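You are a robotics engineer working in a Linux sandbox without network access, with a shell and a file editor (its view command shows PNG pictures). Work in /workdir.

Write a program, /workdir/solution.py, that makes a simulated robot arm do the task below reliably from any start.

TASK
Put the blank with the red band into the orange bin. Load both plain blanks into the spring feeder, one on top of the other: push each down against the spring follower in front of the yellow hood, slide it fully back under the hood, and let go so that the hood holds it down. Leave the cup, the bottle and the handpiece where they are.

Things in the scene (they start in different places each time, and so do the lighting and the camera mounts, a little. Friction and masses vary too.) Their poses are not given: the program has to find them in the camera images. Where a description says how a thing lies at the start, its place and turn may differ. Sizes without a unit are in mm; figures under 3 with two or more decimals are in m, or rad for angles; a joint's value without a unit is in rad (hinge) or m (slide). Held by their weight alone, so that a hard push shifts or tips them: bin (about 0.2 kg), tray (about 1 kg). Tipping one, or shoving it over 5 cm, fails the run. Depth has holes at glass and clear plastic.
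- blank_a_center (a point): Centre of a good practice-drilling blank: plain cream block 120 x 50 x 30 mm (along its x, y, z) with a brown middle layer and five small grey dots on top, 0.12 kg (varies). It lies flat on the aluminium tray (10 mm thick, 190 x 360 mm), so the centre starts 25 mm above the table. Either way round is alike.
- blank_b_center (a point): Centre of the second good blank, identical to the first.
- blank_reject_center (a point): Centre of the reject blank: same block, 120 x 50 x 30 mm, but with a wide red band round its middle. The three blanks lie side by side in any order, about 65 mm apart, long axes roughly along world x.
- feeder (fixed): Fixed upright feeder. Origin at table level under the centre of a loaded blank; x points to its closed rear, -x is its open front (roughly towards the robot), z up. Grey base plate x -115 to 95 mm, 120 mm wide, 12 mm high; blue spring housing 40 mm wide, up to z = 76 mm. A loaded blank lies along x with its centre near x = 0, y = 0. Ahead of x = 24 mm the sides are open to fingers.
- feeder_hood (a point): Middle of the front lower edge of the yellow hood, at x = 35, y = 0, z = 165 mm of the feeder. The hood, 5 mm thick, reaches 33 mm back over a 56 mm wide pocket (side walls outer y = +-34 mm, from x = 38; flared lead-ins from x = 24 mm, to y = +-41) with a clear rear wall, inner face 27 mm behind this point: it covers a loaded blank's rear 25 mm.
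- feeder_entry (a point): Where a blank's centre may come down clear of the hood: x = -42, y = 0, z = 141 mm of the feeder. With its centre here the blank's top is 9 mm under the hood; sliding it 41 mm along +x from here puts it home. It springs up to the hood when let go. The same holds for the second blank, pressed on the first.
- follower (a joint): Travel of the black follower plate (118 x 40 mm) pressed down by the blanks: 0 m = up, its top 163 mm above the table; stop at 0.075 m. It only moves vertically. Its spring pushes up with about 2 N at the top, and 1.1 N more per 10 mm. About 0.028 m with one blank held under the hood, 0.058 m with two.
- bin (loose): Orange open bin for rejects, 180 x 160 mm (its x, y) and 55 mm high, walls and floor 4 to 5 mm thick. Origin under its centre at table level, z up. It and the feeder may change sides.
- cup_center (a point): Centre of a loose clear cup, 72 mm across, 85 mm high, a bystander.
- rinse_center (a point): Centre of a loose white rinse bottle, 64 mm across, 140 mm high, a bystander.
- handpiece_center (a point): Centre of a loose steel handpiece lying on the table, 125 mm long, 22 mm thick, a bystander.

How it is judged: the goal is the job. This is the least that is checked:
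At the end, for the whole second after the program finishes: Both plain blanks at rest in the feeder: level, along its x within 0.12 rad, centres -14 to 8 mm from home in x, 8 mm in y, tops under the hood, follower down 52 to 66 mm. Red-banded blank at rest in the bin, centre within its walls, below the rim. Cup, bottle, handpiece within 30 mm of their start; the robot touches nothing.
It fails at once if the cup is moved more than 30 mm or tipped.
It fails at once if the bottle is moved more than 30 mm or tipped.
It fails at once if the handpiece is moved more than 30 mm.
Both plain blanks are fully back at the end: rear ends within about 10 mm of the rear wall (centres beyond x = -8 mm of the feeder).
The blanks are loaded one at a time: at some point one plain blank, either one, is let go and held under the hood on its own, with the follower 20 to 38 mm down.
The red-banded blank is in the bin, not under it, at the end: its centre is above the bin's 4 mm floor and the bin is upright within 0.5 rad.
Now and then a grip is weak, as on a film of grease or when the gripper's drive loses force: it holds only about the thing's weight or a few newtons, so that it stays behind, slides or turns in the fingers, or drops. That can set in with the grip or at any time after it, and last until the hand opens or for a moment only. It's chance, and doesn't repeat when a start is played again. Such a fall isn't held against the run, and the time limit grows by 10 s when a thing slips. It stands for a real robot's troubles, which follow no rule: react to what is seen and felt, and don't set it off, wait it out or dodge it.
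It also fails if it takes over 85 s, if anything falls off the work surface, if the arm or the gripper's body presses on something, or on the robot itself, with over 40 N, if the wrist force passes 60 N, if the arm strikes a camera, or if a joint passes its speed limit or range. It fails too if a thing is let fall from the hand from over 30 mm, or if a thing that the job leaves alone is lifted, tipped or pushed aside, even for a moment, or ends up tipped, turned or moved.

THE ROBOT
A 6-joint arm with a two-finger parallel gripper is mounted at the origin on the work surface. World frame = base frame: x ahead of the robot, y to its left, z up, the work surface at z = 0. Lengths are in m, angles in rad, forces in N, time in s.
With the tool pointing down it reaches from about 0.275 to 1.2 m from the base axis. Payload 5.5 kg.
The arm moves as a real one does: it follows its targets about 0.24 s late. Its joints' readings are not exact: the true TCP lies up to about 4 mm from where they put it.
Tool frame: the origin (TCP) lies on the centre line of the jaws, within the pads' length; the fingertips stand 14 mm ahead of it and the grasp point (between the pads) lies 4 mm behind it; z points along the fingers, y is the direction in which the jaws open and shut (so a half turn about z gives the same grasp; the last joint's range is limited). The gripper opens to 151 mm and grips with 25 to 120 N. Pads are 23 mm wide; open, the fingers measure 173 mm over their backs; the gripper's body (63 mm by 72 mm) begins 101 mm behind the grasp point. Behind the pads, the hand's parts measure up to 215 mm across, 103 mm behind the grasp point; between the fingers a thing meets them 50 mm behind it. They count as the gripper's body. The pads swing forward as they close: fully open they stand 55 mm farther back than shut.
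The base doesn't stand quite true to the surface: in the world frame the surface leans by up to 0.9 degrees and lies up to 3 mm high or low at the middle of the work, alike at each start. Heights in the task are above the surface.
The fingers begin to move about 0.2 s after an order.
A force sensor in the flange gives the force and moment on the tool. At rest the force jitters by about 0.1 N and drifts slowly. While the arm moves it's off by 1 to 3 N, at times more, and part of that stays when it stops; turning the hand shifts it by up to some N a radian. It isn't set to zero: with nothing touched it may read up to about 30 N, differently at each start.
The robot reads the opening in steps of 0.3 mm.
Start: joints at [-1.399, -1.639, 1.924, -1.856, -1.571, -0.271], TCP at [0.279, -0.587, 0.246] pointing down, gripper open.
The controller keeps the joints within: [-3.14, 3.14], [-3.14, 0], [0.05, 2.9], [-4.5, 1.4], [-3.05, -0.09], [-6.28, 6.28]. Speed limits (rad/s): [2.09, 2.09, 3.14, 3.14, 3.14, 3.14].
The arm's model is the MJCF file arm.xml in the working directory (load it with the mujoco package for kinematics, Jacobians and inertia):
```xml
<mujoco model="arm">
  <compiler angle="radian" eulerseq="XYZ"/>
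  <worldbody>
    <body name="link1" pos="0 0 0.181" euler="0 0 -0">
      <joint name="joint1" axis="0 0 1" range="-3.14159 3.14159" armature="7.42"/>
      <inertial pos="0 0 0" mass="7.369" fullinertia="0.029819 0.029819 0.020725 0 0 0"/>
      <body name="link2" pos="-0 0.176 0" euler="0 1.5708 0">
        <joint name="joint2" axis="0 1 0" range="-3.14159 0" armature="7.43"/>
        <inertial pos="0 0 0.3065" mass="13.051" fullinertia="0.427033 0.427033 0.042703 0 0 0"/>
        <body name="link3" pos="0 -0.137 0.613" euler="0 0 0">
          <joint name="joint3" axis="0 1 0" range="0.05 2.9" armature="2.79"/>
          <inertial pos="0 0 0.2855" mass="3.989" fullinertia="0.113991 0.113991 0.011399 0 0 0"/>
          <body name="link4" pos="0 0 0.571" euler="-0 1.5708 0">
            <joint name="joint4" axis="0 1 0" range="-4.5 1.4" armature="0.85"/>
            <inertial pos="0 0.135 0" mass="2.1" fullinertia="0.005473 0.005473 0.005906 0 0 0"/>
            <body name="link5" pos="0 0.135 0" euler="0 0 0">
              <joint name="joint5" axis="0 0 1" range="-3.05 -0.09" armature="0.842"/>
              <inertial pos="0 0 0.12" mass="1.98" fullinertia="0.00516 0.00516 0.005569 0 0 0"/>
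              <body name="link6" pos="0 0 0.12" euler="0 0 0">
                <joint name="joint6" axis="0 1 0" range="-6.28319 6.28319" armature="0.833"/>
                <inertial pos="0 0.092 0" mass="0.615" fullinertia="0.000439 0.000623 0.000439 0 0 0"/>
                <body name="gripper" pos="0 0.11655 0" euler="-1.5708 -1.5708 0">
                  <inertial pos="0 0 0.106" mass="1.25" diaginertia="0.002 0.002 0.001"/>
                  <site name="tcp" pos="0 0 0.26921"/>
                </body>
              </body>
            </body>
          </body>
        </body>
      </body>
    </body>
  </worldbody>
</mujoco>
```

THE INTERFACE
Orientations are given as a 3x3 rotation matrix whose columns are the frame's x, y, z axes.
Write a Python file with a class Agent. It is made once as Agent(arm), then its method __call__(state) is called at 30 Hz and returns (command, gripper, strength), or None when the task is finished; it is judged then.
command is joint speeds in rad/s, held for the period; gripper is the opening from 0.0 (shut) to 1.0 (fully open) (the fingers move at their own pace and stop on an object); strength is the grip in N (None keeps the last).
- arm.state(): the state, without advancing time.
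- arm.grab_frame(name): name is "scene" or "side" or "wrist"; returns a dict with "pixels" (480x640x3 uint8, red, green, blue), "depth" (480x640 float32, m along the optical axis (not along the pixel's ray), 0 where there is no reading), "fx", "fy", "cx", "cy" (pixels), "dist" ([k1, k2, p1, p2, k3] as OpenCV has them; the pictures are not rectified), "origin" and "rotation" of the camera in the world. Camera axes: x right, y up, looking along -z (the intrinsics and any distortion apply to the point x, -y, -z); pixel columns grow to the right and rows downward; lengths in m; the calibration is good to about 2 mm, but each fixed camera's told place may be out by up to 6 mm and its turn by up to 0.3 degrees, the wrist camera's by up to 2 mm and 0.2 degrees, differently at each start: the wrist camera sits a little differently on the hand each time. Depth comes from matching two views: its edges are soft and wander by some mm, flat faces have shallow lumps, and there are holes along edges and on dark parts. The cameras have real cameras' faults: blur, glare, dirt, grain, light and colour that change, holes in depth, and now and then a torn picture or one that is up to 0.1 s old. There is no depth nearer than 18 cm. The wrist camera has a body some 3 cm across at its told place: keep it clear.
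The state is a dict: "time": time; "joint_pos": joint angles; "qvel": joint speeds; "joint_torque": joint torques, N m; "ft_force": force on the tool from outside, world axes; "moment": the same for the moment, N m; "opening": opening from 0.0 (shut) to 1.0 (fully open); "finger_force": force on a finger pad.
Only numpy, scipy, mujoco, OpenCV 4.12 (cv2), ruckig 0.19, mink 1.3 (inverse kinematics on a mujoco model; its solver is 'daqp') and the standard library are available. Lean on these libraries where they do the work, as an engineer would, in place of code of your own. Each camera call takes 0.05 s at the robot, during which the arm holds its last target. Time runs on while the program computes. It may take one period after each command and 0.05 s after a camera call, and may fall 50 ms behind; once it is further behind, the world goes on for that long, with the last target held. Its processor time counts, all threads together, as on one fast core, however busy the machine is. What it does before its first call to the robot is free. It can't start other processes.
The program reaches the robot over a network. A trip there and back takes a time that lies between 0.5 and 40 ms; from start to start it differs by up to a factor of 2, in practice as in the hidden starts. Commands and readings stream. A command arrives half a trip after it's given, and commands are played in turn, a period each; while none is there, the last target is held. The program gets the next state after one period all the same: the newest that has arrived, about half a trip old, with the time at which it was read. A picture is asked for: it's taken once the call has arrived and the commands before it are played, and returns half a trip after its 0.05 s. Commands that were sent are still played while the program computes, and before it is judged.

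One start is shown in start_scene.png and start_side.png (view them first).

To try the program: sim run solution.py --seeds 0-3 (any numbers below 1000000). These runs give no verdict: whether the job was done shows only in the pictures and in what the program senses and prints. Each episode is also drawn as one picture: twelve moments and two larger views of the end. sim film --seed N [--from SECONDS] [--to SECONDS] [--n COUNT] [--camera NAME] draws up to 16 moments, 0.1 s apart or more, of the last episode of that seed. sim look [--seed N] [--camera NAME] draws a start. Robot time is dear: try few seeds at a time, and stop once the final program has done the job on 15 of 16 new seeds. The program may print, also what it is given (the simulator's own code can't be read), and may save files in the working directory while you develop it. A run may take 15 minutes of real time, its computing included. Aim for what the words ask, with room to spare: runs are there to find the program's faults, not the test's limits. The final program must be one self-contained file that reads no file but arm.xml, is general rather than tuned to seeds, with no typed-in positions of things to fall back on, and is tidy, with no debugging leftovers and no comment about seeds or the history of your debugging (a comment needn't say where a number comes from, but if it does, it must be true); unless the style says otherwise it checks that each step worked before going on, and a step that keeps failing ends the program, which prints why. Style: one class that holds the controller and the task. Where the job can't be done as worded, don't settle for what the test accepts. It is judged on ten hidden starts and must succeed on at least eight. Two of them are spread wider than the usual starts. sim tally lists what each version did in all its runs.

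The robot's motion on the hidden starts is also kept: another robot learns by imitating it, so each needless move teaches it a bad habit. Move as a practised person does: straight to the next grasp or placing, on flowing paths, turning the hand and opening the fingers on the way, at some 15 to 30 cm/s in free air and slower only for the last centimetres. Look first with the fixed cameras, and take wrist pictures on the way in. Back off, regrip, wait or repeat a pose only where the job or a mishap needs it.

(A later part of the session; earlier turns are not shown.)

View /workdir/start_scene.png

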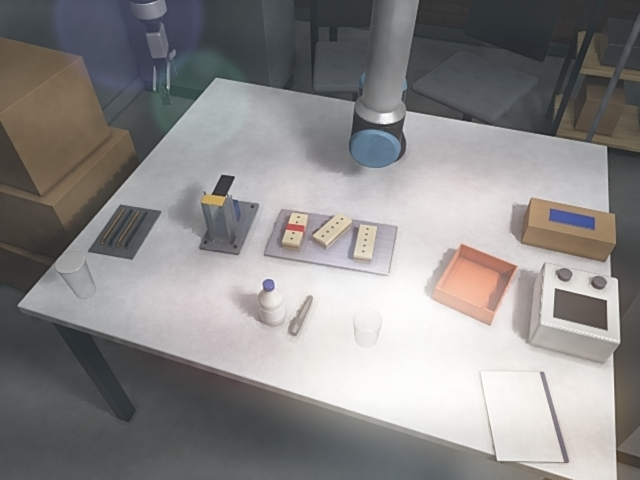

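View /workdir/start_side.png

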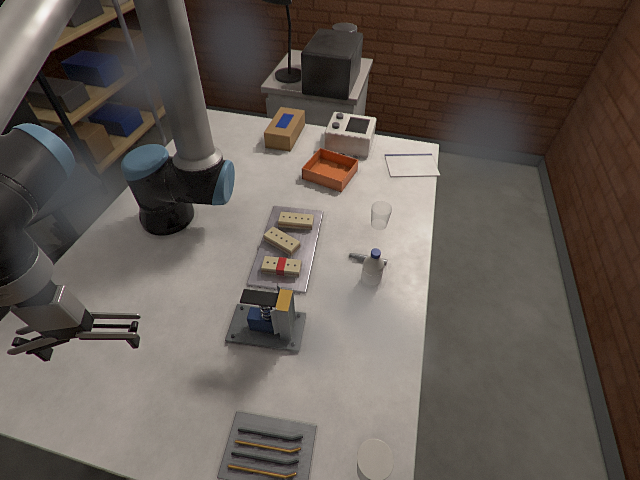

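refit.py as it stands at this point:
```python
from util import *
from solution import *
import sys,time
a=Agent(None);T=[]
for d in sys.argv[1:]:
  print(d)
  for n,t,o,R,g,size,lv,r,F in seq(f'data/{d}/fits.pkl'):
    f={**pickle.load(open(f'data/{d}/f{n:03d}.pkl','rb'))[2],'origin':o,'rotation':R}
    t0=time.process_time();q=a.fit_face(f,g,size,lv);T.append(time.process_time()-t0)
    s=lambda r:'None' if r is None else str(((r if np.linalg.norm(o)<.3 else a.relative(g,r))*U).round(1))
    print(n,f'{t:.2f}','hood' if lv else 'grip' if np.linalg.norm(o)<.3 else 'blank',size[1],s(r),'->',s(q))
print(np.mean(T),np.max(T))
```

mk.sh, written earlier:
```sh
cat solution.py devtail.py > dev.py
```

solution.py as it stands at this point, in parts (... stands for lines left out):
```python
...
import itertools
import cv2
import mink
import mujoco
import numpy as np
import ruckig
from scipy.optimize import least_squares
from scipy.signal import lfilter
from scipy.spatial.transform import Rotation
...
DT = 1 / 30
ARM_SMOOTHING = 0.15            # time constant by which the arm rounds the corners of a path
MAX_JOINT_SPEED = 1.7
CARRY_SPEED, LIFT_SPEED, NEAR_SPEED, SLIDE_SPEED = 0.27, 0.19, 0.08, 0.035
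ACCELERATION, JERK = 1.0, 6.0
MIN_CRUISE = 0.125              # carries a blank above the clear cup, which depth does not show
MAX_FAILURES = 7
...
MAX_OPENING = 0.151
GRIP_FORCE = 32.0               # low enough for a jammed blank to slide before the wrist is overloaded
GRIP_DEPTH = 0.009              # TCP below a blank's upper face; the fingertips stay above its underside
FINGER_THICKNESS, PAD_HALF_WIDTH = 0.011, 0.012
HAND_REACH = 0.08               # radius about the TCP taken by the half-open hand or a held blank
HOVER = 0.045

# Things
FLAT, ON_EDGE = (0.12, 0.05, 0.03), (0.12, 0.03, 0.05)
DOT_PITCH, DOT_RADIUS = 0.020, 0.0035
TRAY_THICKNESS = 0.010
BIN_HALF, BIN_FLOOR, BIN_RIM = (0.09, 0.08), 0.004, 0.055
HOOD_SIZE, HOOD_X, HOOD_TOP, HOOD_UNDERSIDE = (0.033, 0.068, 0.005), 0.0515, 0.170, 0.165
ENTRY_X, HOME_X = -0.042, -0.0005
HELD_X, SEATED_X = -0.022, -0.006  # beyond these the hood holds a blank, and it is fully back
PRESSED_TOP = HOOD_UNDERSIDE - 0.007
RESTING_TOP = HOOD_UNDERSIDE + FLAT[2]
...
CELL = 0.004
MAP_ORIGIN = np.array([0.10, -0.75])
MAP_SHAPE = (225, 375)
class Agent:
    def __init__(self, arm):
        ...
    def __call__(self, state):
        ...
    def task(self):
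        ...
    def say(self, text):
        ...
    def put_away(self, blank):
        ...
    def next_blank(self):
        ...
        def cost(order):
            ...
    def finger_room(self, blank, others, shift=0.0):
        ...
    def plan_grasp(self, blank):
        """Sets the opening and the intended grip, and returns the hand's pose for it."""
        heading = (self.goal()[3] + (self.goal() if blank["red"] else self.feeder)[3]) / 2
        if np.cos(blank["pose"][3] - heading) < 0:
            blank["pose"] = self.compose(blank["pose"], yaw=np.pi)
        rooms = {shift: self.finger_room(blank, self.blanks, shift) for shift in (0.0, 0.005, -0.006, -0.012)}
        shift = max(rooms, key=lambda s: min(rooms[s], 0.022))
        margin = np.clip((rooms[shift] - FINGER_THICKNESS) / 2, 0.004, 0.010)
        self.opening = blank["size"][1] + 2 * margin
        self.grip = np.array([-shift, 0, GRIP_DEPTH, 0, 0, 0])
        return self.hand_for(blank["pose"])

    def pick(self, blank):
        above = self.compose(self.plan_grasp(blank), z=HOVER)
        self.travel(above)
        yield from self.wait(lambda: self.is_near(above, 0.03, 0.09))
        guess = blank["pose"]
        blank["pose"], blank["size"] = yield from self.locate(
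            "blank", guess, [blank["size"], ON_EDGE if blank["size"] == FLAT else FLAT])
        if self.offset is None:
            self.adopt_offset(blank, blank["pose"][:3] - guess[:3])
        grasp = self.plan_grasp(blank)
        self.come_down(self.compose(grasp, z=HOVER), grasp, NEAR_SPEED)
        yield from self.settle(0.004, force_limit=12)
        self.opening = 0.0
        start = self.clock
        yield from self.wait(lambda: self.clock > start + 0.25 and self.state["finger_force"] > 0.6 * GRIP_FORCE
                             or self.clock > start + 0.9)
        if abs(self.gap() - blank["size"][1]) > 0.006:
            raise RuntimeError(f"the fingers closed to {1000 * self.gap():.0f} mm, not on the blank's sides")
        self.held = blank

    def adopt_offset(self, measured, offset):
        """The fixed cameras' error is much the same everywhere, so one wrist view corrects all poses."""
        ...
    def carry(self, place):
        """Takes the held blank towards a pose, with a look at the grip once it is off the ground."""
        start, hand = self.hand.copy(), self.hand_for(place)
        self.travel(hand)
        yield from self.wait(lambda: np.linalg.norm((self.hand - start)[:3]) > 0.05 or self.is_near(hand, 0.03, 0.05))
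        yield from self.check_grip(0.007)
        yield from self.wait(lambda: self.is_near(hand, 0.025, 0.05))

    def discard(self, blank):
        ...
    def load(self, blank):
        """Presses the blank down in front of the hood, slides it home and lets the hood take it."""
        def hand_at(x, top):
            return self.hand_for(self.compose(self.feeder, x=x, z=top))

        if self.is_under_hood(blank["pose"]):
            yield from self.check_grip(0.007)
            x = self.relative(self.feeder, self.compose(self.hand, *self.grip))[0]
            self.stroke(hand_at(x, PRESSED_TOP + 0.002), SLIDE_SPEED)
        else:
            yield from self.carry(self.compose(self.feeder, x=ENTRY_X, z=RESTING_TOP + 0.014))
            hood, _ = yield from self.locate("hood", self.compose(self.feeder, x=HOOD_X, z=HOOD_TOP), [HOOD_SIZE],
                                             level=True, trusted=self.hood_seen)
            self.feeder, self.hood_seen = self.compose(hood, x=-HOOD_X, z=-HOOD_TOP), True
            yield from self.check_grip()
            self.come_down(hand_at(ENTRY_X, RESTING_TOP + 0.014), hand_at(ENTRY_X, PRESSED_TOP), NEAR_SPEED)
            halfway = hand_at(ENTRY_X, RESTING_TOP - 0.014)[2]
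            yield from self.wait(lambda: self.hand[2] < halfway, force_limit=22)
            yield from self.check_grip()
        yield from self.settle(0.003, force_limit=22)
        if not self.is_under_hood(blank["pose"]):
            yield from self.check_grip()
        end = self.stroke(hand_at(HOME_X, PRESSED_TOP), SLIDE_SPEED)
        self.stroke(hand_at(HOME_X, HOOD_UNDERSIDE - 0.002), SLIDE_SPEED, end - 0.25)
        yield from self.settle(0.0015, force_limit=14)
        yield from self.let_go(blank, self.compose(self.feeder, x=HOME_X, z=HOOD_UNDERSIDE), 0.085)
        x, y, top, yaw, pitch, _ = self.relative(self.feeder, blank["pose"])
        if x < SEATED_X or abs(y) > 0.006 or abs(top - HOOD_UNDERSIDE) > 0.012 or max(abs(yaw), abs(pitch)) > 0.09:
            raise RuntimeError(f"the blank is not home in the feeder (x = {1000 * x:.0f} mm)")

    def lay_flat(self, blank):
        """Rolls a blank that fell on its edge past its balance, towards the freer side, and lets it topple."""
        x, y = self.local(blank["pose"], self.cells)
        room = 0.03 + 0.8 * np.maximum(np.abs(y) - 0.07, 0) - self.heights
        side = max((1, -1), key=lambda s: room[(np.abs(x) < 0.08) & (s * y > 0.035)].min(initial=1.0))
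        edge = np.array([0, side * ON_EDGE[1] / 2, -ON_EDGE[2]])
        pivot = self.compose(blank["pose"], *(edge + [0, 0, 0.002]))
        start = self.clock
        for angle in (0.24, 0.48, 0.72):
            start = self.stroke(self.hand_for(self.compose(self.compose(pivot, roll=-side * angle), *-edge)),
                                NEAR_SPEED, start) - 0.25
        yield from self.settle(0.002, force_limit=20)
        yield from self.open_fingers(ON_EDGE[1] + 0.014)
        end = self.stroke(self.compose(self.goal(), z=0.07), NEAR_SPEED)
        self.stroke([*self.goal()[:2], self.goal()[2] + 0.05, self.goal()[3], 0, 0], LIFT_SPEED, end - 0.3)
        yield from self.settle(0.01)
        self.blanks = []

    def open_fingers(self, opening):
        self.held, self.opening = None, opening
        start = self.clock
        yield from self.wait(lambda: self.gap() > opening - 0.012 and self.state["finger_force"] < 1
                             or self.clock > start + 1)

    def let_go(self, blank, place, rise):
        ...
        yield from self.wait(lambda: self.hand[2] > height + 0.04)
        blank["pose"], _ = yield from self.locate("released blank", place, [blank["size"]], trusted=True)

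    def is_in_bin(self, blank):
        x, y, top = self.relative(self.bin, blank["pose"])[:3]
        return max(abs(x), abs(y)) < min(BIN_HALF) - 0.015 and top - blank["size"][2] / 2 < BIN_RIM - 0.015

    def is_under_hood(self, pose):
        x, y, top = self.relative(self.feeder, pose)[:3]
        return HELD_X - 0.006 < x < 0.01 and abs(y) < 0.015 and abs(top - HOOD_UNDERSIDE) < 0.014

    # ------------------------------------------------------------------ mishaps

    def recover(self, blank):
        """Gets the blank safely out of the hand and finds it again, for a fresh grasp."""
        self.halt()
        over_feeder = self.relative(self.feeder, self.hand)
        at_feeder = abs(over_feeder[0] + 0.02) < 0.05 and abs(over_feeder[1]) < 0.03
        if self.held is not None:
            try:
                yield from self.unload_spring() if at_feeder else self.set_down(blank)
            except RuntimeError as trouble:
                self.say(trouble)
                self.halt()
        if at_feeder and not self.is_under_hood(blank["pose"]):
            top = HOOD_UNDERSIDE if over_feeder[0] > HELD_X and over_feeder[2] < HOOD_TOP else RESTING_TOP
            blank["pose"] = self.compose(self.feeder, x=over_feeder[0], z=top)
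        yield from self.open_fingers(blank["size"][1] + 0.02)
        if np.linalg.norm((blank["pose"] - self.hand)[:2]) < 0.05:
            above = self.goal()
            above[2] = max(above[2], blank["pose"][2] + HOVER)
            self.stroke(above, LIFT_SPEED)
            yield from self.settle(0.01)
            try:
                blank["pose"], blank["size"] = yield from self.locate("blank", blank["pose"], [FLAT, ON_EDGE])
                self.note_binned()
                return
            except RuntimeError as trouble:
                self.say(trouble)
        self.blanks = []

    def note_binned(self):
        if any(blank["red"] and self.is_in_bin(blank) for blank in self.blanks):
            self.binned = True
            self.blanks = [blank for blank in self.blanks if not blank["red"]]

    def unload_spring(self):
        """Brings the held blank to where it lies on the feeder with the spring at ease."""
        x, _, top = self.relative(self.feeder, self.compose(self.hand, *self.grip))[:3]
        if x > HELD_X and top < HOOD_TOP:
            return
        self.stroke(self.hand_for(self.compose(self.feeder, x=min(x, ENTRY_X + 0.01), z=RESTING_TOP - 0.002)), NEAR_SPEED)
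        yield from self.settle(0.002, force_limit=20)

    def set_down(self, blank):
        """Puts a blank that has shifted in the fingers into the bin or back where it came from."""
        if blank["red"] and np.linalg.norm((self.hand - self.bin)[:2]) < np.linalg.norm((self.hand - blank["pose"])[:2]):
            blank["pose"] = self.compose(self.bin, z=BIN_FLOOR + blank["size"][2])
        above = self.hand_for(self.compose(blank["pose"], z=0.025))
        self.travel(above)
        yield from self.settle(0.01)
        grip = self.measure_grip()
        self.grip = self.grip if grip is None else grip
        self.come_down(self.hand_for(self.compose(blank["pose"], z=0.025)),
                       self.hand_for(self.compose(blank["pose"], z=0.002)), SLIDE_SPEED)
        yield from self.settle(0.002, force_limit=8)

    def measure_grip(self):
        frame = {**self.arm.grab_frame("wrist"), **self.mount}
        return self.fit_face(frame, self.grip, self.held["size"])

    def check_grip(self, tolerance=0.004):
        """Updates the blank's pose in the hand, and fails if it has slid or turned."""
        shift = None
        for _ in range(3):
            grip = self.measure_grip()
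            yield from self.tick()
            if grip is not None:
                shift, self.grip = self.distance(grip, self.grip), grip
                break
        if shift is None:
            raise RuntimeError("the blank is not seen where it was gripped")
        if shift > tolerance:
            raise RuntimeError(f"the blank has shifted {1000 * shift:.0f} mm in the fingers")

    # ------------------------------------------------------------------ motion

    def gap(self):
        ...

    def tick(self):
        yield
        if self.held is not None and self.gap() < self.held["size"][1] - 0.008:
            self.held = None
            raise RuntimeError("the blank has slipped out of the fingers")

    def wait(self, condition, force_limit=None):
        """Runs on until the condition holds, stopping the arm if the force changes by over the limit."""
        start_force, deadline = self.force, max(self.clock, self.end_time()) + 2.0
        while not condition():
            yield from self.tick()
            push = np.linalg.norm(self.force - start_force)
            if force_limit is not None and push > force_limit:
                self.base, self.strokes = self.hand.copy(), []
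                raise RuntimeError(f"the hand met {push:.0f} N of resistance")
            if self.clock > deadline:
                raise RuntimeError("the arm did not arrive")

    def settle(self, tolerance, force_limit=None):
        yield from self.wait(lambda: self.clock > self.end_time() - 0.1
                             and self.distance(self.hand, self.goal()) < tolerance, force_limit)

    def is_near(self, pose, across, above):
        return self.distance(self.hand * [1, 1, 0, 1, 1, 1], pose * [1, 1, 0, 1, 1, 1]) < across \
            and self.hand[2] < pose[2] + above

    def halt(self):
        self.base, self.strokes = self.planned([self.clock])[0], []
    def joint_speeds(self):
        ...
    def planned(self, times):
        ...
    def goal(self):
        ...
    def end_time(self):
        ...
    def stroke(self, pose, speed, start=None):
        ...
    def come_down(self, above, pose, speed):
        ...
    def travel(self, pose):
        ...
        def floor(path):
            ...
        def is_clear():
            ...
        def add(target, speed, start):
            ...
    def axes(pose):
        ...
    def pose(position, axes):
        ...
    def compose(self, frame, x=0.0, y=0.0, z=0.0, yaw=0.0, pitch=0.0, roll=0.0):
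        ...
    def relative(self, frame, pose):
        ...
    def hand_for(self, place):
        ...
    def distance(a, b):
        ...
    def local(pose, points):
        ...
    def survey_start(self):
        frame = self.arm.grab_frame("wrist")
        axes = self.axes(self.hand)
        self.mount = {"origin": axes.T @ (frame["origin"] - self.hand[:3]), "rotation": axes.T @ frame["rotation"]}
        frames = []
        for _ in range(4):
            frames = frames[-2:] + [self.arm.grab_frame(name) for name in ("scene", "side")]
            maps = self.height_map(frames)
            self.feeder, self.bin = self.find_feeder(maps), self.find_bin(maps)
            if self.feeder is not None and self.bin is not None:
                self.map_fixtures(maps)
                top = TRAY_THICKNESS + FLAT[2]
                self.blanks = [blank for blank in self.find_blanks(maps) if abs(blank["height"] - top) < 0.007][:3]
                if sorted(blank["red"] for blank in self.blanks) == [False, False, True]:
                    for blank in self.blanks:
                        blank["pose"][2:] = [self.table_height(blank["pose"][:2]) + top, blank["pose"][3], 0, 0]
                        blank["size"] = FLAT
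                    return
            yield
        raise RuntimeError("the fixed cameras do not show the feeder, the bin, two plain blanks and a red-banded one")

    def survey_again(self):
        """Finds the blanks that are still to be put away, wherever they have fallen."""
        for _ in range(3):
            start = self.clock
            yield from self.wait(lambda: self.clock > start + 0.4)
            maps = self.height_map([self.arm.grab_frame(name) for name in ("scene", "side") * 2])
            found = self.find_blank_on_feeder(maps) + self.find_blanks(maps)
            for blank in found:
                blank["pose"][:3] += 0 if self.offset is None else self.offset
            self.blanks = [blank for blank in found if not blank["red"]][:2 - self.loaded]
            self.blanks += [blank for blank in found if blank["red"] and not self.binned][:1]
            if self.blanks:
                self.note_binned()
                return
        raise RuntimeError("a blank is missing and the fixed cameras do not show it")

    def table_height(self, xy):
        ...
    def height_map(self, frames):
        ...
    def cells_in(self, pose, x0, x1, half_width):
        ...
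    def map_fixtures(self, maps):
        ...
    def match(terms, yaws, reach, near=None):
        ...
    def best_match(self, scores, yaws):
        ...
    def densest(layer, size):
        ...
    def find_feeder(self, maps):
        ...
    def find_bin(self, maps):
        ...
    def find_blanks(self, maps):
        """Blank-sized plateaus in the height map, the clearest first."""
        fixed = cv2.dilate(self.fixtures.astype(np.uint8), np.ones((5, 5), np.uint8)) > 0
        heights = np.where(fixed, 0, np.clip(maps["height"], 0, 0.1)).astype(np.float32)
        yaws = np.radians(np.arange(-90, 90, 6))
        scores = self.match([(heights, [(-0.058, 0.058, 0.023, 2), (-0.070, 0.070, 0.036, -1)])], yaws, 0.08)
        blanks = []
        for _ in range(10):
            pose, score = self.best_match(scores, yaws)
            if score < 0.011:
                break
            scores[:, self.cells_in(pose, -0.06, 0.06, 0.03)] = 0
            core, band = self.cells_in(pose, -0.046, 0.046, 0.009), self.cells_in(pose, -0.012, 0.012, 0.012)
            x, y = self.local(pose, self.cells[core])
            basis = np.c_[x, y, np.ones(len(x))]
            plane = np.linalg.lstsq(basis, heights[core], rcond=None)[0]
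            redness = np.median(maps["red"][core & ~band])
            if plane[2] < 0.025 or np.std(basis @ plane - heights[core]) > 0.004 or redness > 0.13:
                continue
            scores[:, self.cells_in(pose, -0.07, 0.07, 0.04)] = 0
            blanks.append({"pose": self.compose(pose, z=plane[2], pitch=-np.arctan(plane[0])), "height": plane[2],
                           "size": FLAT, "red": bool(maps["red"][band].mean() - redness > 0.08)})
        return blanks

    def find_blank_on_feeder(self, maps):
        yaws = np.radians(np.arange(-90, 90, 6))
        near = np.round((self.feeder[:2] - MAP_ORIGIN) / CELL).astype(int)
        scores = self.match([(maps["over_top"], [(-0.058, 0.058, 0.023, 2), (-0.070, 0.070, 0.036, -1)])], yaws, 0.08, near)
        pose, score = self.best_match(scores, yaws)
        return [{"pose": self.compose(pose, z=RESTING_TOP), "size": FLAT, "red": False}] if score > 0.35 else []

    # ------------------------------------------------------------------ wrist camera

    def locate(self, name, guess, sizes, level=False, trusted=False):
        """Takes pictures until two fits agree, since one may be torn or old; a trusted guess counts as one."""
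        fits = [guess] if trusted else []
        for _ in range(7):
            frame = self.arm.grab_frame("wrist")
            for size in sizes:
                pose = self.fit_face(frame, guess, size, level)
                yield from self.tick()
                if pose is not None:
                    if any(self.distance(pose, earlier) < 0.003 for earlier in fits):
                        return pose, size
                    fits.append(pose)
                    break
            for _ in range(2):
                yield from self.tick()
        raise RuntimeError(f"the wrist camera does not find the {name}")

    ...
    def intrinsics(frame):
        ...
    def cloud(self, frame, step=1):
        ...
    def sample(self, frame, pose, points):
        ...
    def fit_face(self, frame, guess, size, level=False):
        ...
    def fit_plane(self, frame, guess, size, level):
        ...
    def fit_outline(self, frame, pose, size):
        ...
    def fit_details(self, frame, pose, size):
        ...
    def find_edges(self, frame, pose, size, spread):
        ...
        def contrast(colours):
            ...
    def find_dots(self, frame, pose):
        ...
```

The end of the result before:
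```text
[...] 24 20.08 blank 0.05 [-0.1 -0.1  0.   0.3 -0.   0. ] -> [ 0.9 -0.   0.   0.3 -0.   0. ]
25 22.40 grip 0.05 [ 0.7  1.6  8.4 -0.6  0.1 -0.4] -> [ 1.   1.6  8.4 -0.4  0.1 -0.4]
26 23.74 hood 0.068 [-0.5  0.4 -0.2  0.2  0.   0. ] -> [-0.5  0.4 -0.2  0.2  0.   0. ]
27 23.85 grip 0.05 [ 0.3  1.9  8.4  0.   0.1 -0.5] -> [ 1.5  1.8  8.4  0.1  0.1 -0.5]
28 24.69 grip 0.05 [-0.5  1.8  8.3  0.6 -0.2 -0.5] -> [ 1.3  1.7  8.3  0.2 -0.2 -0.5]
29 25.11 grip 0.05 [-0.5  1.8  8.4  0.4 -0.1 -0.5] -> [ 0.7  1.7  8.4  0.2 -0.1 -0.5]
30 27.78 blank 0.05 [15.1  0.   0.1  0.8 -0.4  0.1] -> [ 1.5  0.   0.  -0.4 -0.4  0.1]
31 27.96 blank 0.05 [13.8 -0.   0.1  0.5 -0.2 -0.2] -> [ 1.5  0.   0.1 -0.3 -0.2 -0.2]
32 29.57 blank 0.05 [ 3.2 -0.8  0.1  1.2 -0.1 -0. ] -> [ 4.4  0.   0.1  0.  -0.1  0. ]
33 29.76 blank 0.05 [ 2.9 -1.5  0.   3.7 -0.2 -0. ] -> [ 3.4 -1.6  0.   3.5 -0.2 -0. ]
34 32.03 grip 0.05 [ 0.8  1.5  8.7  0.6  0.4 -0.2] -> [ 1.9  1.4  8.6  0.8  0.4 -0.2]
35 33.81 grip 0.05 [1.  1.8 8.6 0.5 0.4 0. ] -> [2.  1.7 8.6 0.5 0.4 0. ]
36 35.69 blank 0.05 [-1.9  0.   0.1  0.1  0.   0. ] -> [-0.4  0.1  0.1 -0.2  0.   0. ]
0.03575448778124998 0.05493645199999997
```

```bash
cd /workdir; sed -i 's/DOT_PITCH, DOT_RADIUS = 0.020, 0.0035/DOT_PITCH, DOT_RADIUS = 0.022, 0.0037/' solution.py; OMP_NUM_THREADS=1 python refit.py r8220839603 r8220839729 | sed 's/\[.*\] ->/ ->/'
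```

```text
r8220839603
4 3.31 blank 0.05  -> [-0.5  2.6 -3.7  1.7 -0.1 -0.3]
5 3.48 blank 0.05  -> [ 0.   2.5 -3.7  1.6 -0.2  0.3]
6 5.62 grip 0.05  -> [-1.  -0.3  8.6  0.2  0.  -0.2]
7 7.28 hood 0.068 None -> [-1.1  0.3 -1.2  3.4  0.   0. ]
8 7.45 hood 0.068  -> [-0.7  0.1 -1.2  3.2  0.   0. ]
9 7.62 hood 0.068  -> [-0.5  0.3 -1.1  3.3  0.   0. ]
10 7.72 grip 0.05  -> [-0.8 -0.1  8.6  0.4  0.1 -0.4]
11 8.68 grip 0.05  -> [-1.  -0.2  8.6  0.  -0.3 -0.3]
12 9.05 grip 0.05  -> [-1.  -0.2  8.6  0.  -0.3 -0.1]
13 11.65 blank 0.05  -> [ 0.3 -0.1 -0.2  0.6 -0.3  0.4]
14 11.82 blank 0.05 None -> [ 0.2 -0.  -0.3  0.6 -0.4 -0.3]
15 11.99 blank 0.05  -> [ 0.3 -0.1 -0.2  0.5 -0.3  0.5]
16 13.56 blank 0.05  -> [-1.3 -2.5 -0.3  1.6  0.1 -0.4]
17 13.72 blank 0.05  -> [-1.4 -2.8 -0.3  3.4 -0.4  0.2]
18 15.93 grip 0.05 None -> [-0.9 -0.2  8.6 -0.2  0.3 -0.2]
19 16.02 grip 0.05  -> [-1.  -0.2  8.6 -0.1  0.3 -0.3]
20 17.46 hood 0.068  -> [-0.6  0.2 -0.1  0.   0.   0. ]
21 17.56 grip 0.05  -> [-0.7 -0.3  8.6 -0.4  0.2 -0.1]
22 18.49 grip 0.05  -> [-0.7 -0.2  8.6 -0.2 -0.   0. ]
23 18.90 grip 0.05  -> [-0.7 -0.2  8.5 -0.2 -0.1  0.1]
24 21.50 blank 0.05 None -> [21.3 -0.3  0.1  1.5 -0.5 -0.1]
25 21.67 blank 0.05  -> [-0.4 -0.8 -0.1  1.7 -0.4  0.2]
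26 21.83 blank 0.05 None -> [-0.3 -0.8 -0.1  1.7 -0.3  0.2]
27 22.00 blank 0.05 None -> [-0.5 -0.8 -0.1  1.6 -0.3  0.1]
28 22.17 blank 0.05  -> [-0.3 -0.7 -0.1  1.7 -0.1  0.3]
29 23.47 blank 0.05  -> [-2.2 -3.5 -0.6  6.1 -0.2  0.5]
30 23.63 blank 0.05  -> [-2.5 -3.6 -0.6  6.2 -0.1  0. ]
31 26.01 grip 0.05  -> [ 0.6 -0.3  8.8 -0.1  0.4 -0.1]
32 28.54 grip 0.05  -> [ 0.5  0.   8.6 -0.2  0.2  0.1]
33 30.34 blank 0.05  -> [ 0.1 -0.2  1.  -0.7  0.1  0.1]
r8220839729
4 3.36 blank 0.05  -> [-0.4  5.2  4.6  3.9 -0.1  0.1]
5 3.53 blank 0.05 None -> [ 3.6  5.8  4.6  3.1 -0.1  0.3]
5 3.65 blank 0.03 None -> None
6 3.75 blank 0.05  -> [ 0.   4.6  4.7  3.7 -0.  -0.1]
7 6.03 grip 0.05  -> [0.3 1.8 8.5 0.6 0.1 0. ]
8 7.70 hood 0.068  -> [-2.7  1.1 -0.6  6.   0.   0. ]
9 7.88 hood 0.068  -> [-2.3  0.9 -0.5  6.   0.   0. ]
10 7.99 grip 0.05  -> [ 0.5  1.7  8.4  0.3 -0.   0.1]
11 9.13 grip 0.05  -> [ 0.5  1.8  8.5  0.2 -0.2 -0. ]
12 9.51 grip 0.05  -> [ 0.4  1.8  8.4  0.1 -0.3  0.1]
13 12.16 blank 0.05  -> [ 0.5 -1.3 -0.2  1.7 -0.5  0.2]
14 12.34 blank 0.05  -> [ 0.5 -1.4 -0.2  1.8 -0.3  0.2]
15 13.55 blank 0.05  -> [ 2.8  0.1 -0.2  2.2 -0.3  0.2]
16 13.72 blank 0.05  -> [ 2.5 -0.  -0.2  2.2 -0.3  0.2]
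17 16.38 blank 0.05  -> [ 0.2  1.4  0.  -0.2  0.  -0.2]
18 16.56 blank 0.05  -> [ 0.2  1.5  0.1 -0.3 -0.  -0.1]
19 16.67 blank 0.05  -> [ 0.8  0.1  0.   0.2 -0.   0. ]
20 16.84 blank 0.05  -> [0.8 0.1 0.  0.2 0.  0.2]
21 19.62 blank 0.05  -> [ 0.6  1.5 -0.  -0.3 -0.1 -0.1]
22 19.80 blank 0.05  -> [ 0.6  1.5 -0.  -0.3 -0.   0.1]
23 19.91 blank 0.05  -> [ 0.9  0.1 -0.   0.3 -0.1 -0.3]
24 20.08 blank 0.05  -> [ 0.9  0.1  0.   0.3 -0.   0. ]
25 22.40 grip 0.05  -> [ 0.9  1.5  8.4 -0.1  0.1 -0.4]
26 23.74 hood 0.068  -> [-0.5  0.4 -0.2  0.2  0.   0. ]
27 23.85 grip 0.05  -> [ 0.9  1.7  8.4  0.3  0.1 -0.5]
28 24.69 grip 0.05  -> [ 0.7  1.7  8.3  0.4 -0.2 -0.5]
29 25.11 grip 0.05  -> [ 0.8  1.7  8.4  0.4 -0.1 -0.5]
30 27.78 blank 0.05  -> [ 1.6  0.1  0.  -0.3 -0.4  0.1]
31 27.96 blank 0.05  -> [ 1.5 -0.   0.1 -0.3 -0.2 -0.2]
32 29.57 blank 0.05  -> [ 3.8 -0.4  0.1  0.7 -0.1 -0. ]
33 29.76 blank 0.05  -> [ 3.8 -1.6  0.   3.5 -0.2 -0. ]
34 32.03 grip 0.05  -> [ 0.6  1.5  8.7  0.6  0.4 -0.2]
35 33.81 grip 0.05  -> [0.8 1.7 8.6 0.4 0.4 0. ]
36 35.69 blank 0.05  -> [-0.6  0.   0.1 -0.1  0.   0. ]
0.03362292559374995 0.04172803699999994
```

```bash
cd /workdir; cat > ed.py <<'E'
def edit(pairs,fn='/workdir/solution.py'):
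    s=open(fn).read()
    for p in pairs:
        if len(p)==2:
            assert s.count(p[0])==1,(s.count(p[0]),p[0]); s=s.replace(*p)
        else:
            i=s.index(p[0]);j=s.index(p[1],i);s=s[:i]+p[2]+s[j:]
    open(fn,'w').write(s)
E
python - <<'E'
from ed import edit
edit([
('    def pick(self, blank):','        yield from self.settle(0.004, force_limit=12)','''    def pick(self, blank):
        grasp, guess = self.plan_grasp(blank), blank["pose"]
        hover = HOVER
        if self.is_near(grasp, 0.007, HOVER):
            hover = self.goal()[2] - grasp[2]
        else:
            above = self.compose(grasp, z=hover)
            self.travel(above)
            yield from self.wait(lambda: self.is_near(above, 0.03, 0.09))
        blank["pose"], blank["size"] = yield from self.locate(
            "blank", guess, [blank["size"], ON_EDGE if blank["size"] == FLAT else FLAT], trusted=blank["seen"])
        blank["seen"] = True
        if self.offset is None:
            self.adopt_offset(blank, blank["pose"][:3] - guess[:3])
        grasp = self.plan_grasp(blank)
        self.come_down(self.compose(grasp, z=hover), grasp, NEAR_SPEED)
'''),
('''        yield from self.wait(lambda: np.linalg.norm((self.hand - start)[:3]) > 0.05 or self.is_near(hand, 0.03, 0.05))
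''','''        yield from self.wait(lambda: self.hand[2] > start[2] + 0.01 or self.is_near(hand, 0.03, 0.01), firm=True)
        yield from self.wait(lambda: self.hand[2] > start[2] + 0.05 or self.is_near(hand, 0.03, 0.05))
'''),
("self.wait(lambda: self.hand[2] < halfway, force_limit=22)","self.wait(lambda: self.hand[2] < halfway, force_limit=22, firm=True)"),
("self.settle(0.003, force_limit=22)","self.settle(0.003, force_limit=22, firm=True)"),
("self.settle(0.0015, force_limit=14)","self.settle(0.0015, force_limit=14, firm=True)"),
('        x, y, top, yaw, pitch, _ = self.relative(self.feeder, blank["pose"])','    def lay_flat','''        if not self.is_home(blank):
            raise RuntimeError("the blank is not fully home in the feeder")

'''),
('    def is_under_hood','        x, y, top','''    def is_home(self, blank):
        x, y, top, yaw, pitch, _ = self.relative(self.feeder, blank["pose"])
        return x > SEATED_X and abs(y) < 0.006 and abs(top - HOOD_UNDERSIDE) < 0.012 and max(abs(yaw), abs(pitch)) < 0.09

    def is_under_hood(self, pose):
'''),
("return HELD_X - 0.006 < x < 0.01 and","return HELD_X - 0.004 < x < 0.03 and"),
('    def recover(self, blank):','    def measure_grip','''    def recover(self, blank):
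        """Gets the blank safely out of the hand and finds it again, for a fresh grasp."""
        self.halt()
        x, y, z = self.relative(self.feeder, self.goal())[:3]
        at_feeder = abs(x + 0.02) < 0.05 and abs(y) < 0.03 and not blank["red"]
        if at_feeder and self.grip is not None:
            under_hood = x + self.grip[0] > HELD_X and z < HOOD_TOP
            x = x + self.grip[0] if under_hood else min(x + self.grip[0], ENTRY_X + 0.01)
            blank["pose"] = self.compose(self.feeder, x=x, z=HOOD_UNDERSIDE if under_hood else RESTING_TOP)
        elif blank["red"] and self.grip is not None \\
                and np.linalg.norm((self.hand - self.bin)[:2]) < np.linalg.norm((self.hand - blank["pose"])[:2]):
            blank["pose"] = self.compose(self.bin, z=BIN_FLOOR + blank["size"][2])
        if self.held is not None and not self.is_under_hood(blank["pose"]):
            try:
                yield from self.set_down(blank["pose"], at_feeder)
            except RuntimeError as trouble:
                self.say(trouble)
                self.halt()
        yield from self.open_fingers(blank["size"][1] + 0.02)
        found = np.linalg.norm((blank["pose"] - self.hand)[:2]) < 0.05 and (yield from self.look_below(blank))
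        if found:
            self.note_finished()
        else:
            self.blanks = []

    def look_below(self, blank):
        """Looks for the blank where it should be, from higher up each time that fails."""
        for rise in (-GRIP_DEPTH, HOVER, 0.13):
            pose = self.goal()
            if rise > 0:
                pose[2], pose[4:] = max(pose[2], blank["pose"][2] + rise), 0
                self.stroke(pose, LIFT_SPEED)
            yield from self.settle(0.01)
            try:
                blank["pose"], blank["size"] = yield from self.locate("blank", blank["pose"], [FLAT, ON_EDGE], tries=3)
            except RuntimeError:
                continue
            return True
        return False

    def note_finished(self):
        """Takes those blanks off the list that a mishap has left where they belong."""
        binned = [blank["red"] and self.is_in_bin(blank) for blank in self.blanks]
        loaded = [not blank["red"] and self.is_home(blank) for blank in self.blanks]
        self.binned |= any(binned)
        self.loaded += sum(loaded)
        self.blanks = [blank for blank, *done in zip(self.blanks, binned, loaded) if not any(done)]
        if any(binned + loaded):
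            self.stroke(self.goal() + [0, 0, 0.07, 0, 0, 0], LIFT_SPEED)

    def set_down(self, place, on_feeder):
        """Brings a badly held blank to rest at the place; on the feeder that lets the spring come up."""
        yield from self.settle(0.01)
        grip = self.measure_grip()
        self.grip = self.grip if grip is None else grip
        hand = self.hand_for(place)
        if on_feeder and self.hand[2] < hand[2]:
            self.stroke([*hand[:2], *self.goal()[2:]], SLIDE_SPEED)
            self.stroke(hand, NEAR_SPEED, self.end_time())
        else:
            if not self.is_near(hand, 0.01, 0.05):
                self.travel(self.hand_for(self.compose(place, z=0.05 if grip is None else 0.02)))
                yield from self.settle(0.01)
                grip = self.measure_grip()
                self.grip = self.grip if grip is None else grip
            self.stroke(self.hand_for(self.compose(place, z=0.001)), SLIDE_SPEED)
        yield from self.settle(0.002, force_limit=12)

'''),
('''        self.held, self.opening = None, opening
''','''        self.held, self.grip, self.opening = None, None, opening
'''),
('''        self.grip = np.array([-shift, 0, GRIP_DEPTH, 0, 0, 0])
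        return self.hand_for(blank["pose"])''','''        return self.compose(blank["pose"], x=shift, z=-GRIP_DEPTH)'''),
('Sets the opening and the intended grip, and returns the hand\'s pose for it.','Opens the fingers as far as there is room, and returns the hand\'s pose for the grasp.'),
('        self.held = blank\n','        self.held, self.grip = blank, self.relative(grasp, blank["pose"])\n'),
('    def wait(self, condition','    def is_near','''    def wait(self, condition, force_limit=np.inf, firm=False):
        """Runs on until the condition holds; stops short if the force changes by over the limit or a firm grip fails."""
        start_force, deadline = self.force, max(self.clock, self.end_time()) + 2.0
        while not condition():
            yield from self.tick()
            push = np.linalg.norm(self.force - start_force)
            if push > force_limit or firm and self.state["finger_force"] < 0.4 * GRIP_FORCE:
                self.base, self.strokes = self.hand.copy(), []
                raise RuntimeError(f"the hand met {push:.0f} N of resistance" if push > force_limit else "the grip has gone weak")
            if self.clock > deadline:
                raise RuntimeError("the arm did not arrive")

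    def settle(self, tolerance, force_limit=np.inf, firm=False):
        yield from self.wait(lambda: self.clock > self.end_time() - 0.1
                             and self.distance(self.hand, self.goal()) < tolerance, force_limit, firm)

'''),
('''                self.note_binned()
                return
        raise''','''                self.note_finished()
                return
        raise'''),
('"size": FLAT, "red": bool(','"size": FLAT, "seen": False, "red": bool('),
('"size": FLAT, "red": False}','"size": FLAT, "seen": False, "red": False}'),
('''                        blank["size"] = FLAT
''',''),
('level=False, trusted=False):','level=False, trusted=False, tries=7):'),
('''        for _ in range(7):
            frame''','''        for _ in range(tries):
            frame'''),
])
E
sh mk.sh; time sim run dev.py --seeds 2-7
```

```text
seed 2: ran (30.62 s, 0.58 s of it while the program computed)
  peaks (forces smoothed over 0.04 s; joint_speed as a share of its limit): {'wrist_N': 10.39, 'joint_speed': 0.31}
  printed:
    /workdir/data/r8508252726
      9.7 s: left red at [-0.3 -1.9 32.4  0.  -0.2 -0.3]
     19.6 s: left plain at [-6.000e-01 -3.000e-01  1.651e+02  1.000e-01  1.000e-01 -4.000e-01]
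     29.0 s: left plain at [-6.000e-01 -3.000e-01  1.652e+02  1.000e-01  1.000e-01 -2.000e-01]
     29.0 s: done: the reject is in the bin and both plain blanks are in the feeder
seed 3: ran (29.51 s, 0.36 s of it while the program computed)
  peaks (forces smoothed over 0.04 s; joint_speed as a share of its limit): {'wrist_N': 9.91, 'joint_speed': 0.3}
  printed:
    /workdir/data/r8508359167
      8.8 s: left red at [-0.3  0.2 33.3 -0.4  0.1 -0.2]
     18.9 s: left plain at [ -0.3   0.3 164.8  -0.   -0.2  -0.3]
     27.9 s: left plain at [-3.00e-01  5.00e-01  1.65e+02  0.00e+00 -2.00e-01 -1.00e-01]
     27.9 s: done: the reject is in the bin and both plain blanks are in the feeder
seed 4: ran (32.87 s, 0.36 s of it while the program computed)
  peaks (forces smoothed over 0.04 s; joint_speed as a share of its limit): {'wrist_N': 10.29, 'joint_speed': 0.27}
  printed:
    /workdir/data/r8508330041
      5.4 s: the grip has gone weak
     11.6 s: left red at [-0.4 -0.1 34.  -0.4  0.2 -0.1]
     21.8 s: left plain at [-1.00e-01 -1.00e-01  1.65e+02 -2.00e-01 -4.00e-01  1.00e-01]
     31.3 s: left plain at [-4.00e-01 -2.00e-01  1.65e+02 -1.00e-01 -2.00e-01 -0.00e+00]
     31.3 s: done: the reject is in the bin and both plain blanks are in the feeder
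seed 5: ran (30.47 s, 0.61 s of it while the program computed)
  peaks (forces smoothed over 0.04 s; joint_speed as a share of its limit): {'wrist_N': 10.54, 'joint_speed': 0.27}
  printed:
    /workdir/data/r8508311458
     11.3 s: left plain at [ -0.3  -0.3 165.1   0.2   0.    0. ]
     19.1 s: left red at [-0.1 -0.1 34.3  0.1 -0.1 -0.4]
     28.9 s: left plain at [-4.000e-01 -5.000e-01  1.652e+02  1.000e-01  0.000e+00 -3.000e-01]
     28.9 s: done: the reject is in the bin and both plain blanks are in the feeder
seed 6: ran (32.96 s, 0.59 s of it while the program computed)
  peaks (forces smoothed over 0.04 s; joint_speed as a share of its limit): {'wrist_N': 10.14, 'joint_speed': 0.3}
  printed:
    /workdir/data/r8548793206
     10.1 s: left red at [-0.1 -0.1 34.  -0.2 -0.1 -0.1]
     20.8 s: left plain at [ -0.6  -0.4 165.3  -0.2  -0.   -0. ]
     31.4 s: left plain at [-6.000e-01 -6.000e-01  1.653e+02 -2.000e-01  0.000e+00  1.000e-01]
     31.4 s: done: the reject is in the bin and both plain blanks are in the feeder
seed 7: ran (31.92 s, 0.59 s of it while the program computed)
  peaks (forces smoothed over 0.04 s; joint_speed as a share of its limit): {'wrist_N': 10.09, 'joint_speed': 0.33}
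  printed:
    /workdir/data/r8549294695
      9.4 s: left red at [-0.9  0.1 34.4  0.   0.2 -0. ]
     20.3 s: left plain at [-5.000e-01  2.000e-01  1.649e+02 -1.000e-01 -2.000e-01 -2.000e-01]
     30.4 s: left plain at [-7.00e-01  3.00e-01  1.65e+02 -1.00e-01 -3.00e-01 -0.00e+00]
     30.4 s: done: the reject is in the bin and both plain blanks are in the feeder
seed 2 drawn, picture: /workdir/pics/film_22_2.png
seed 3 drawn, picture: /workdir/pics/film_22_3.png
seed 4 drawn, picture: /workdir/pics/film_22_4.png
seed 5 drawn, picture: /workdir/pics/film_22_5.png
seed 6 drawn, picture: /workdir/pics/film_22_6.png
seed 7 drawn, picture: /workdir/pics/film_22_7.png
6 run

real	1m29.595s
user	0m0.034s
sys	0m0.009s
```

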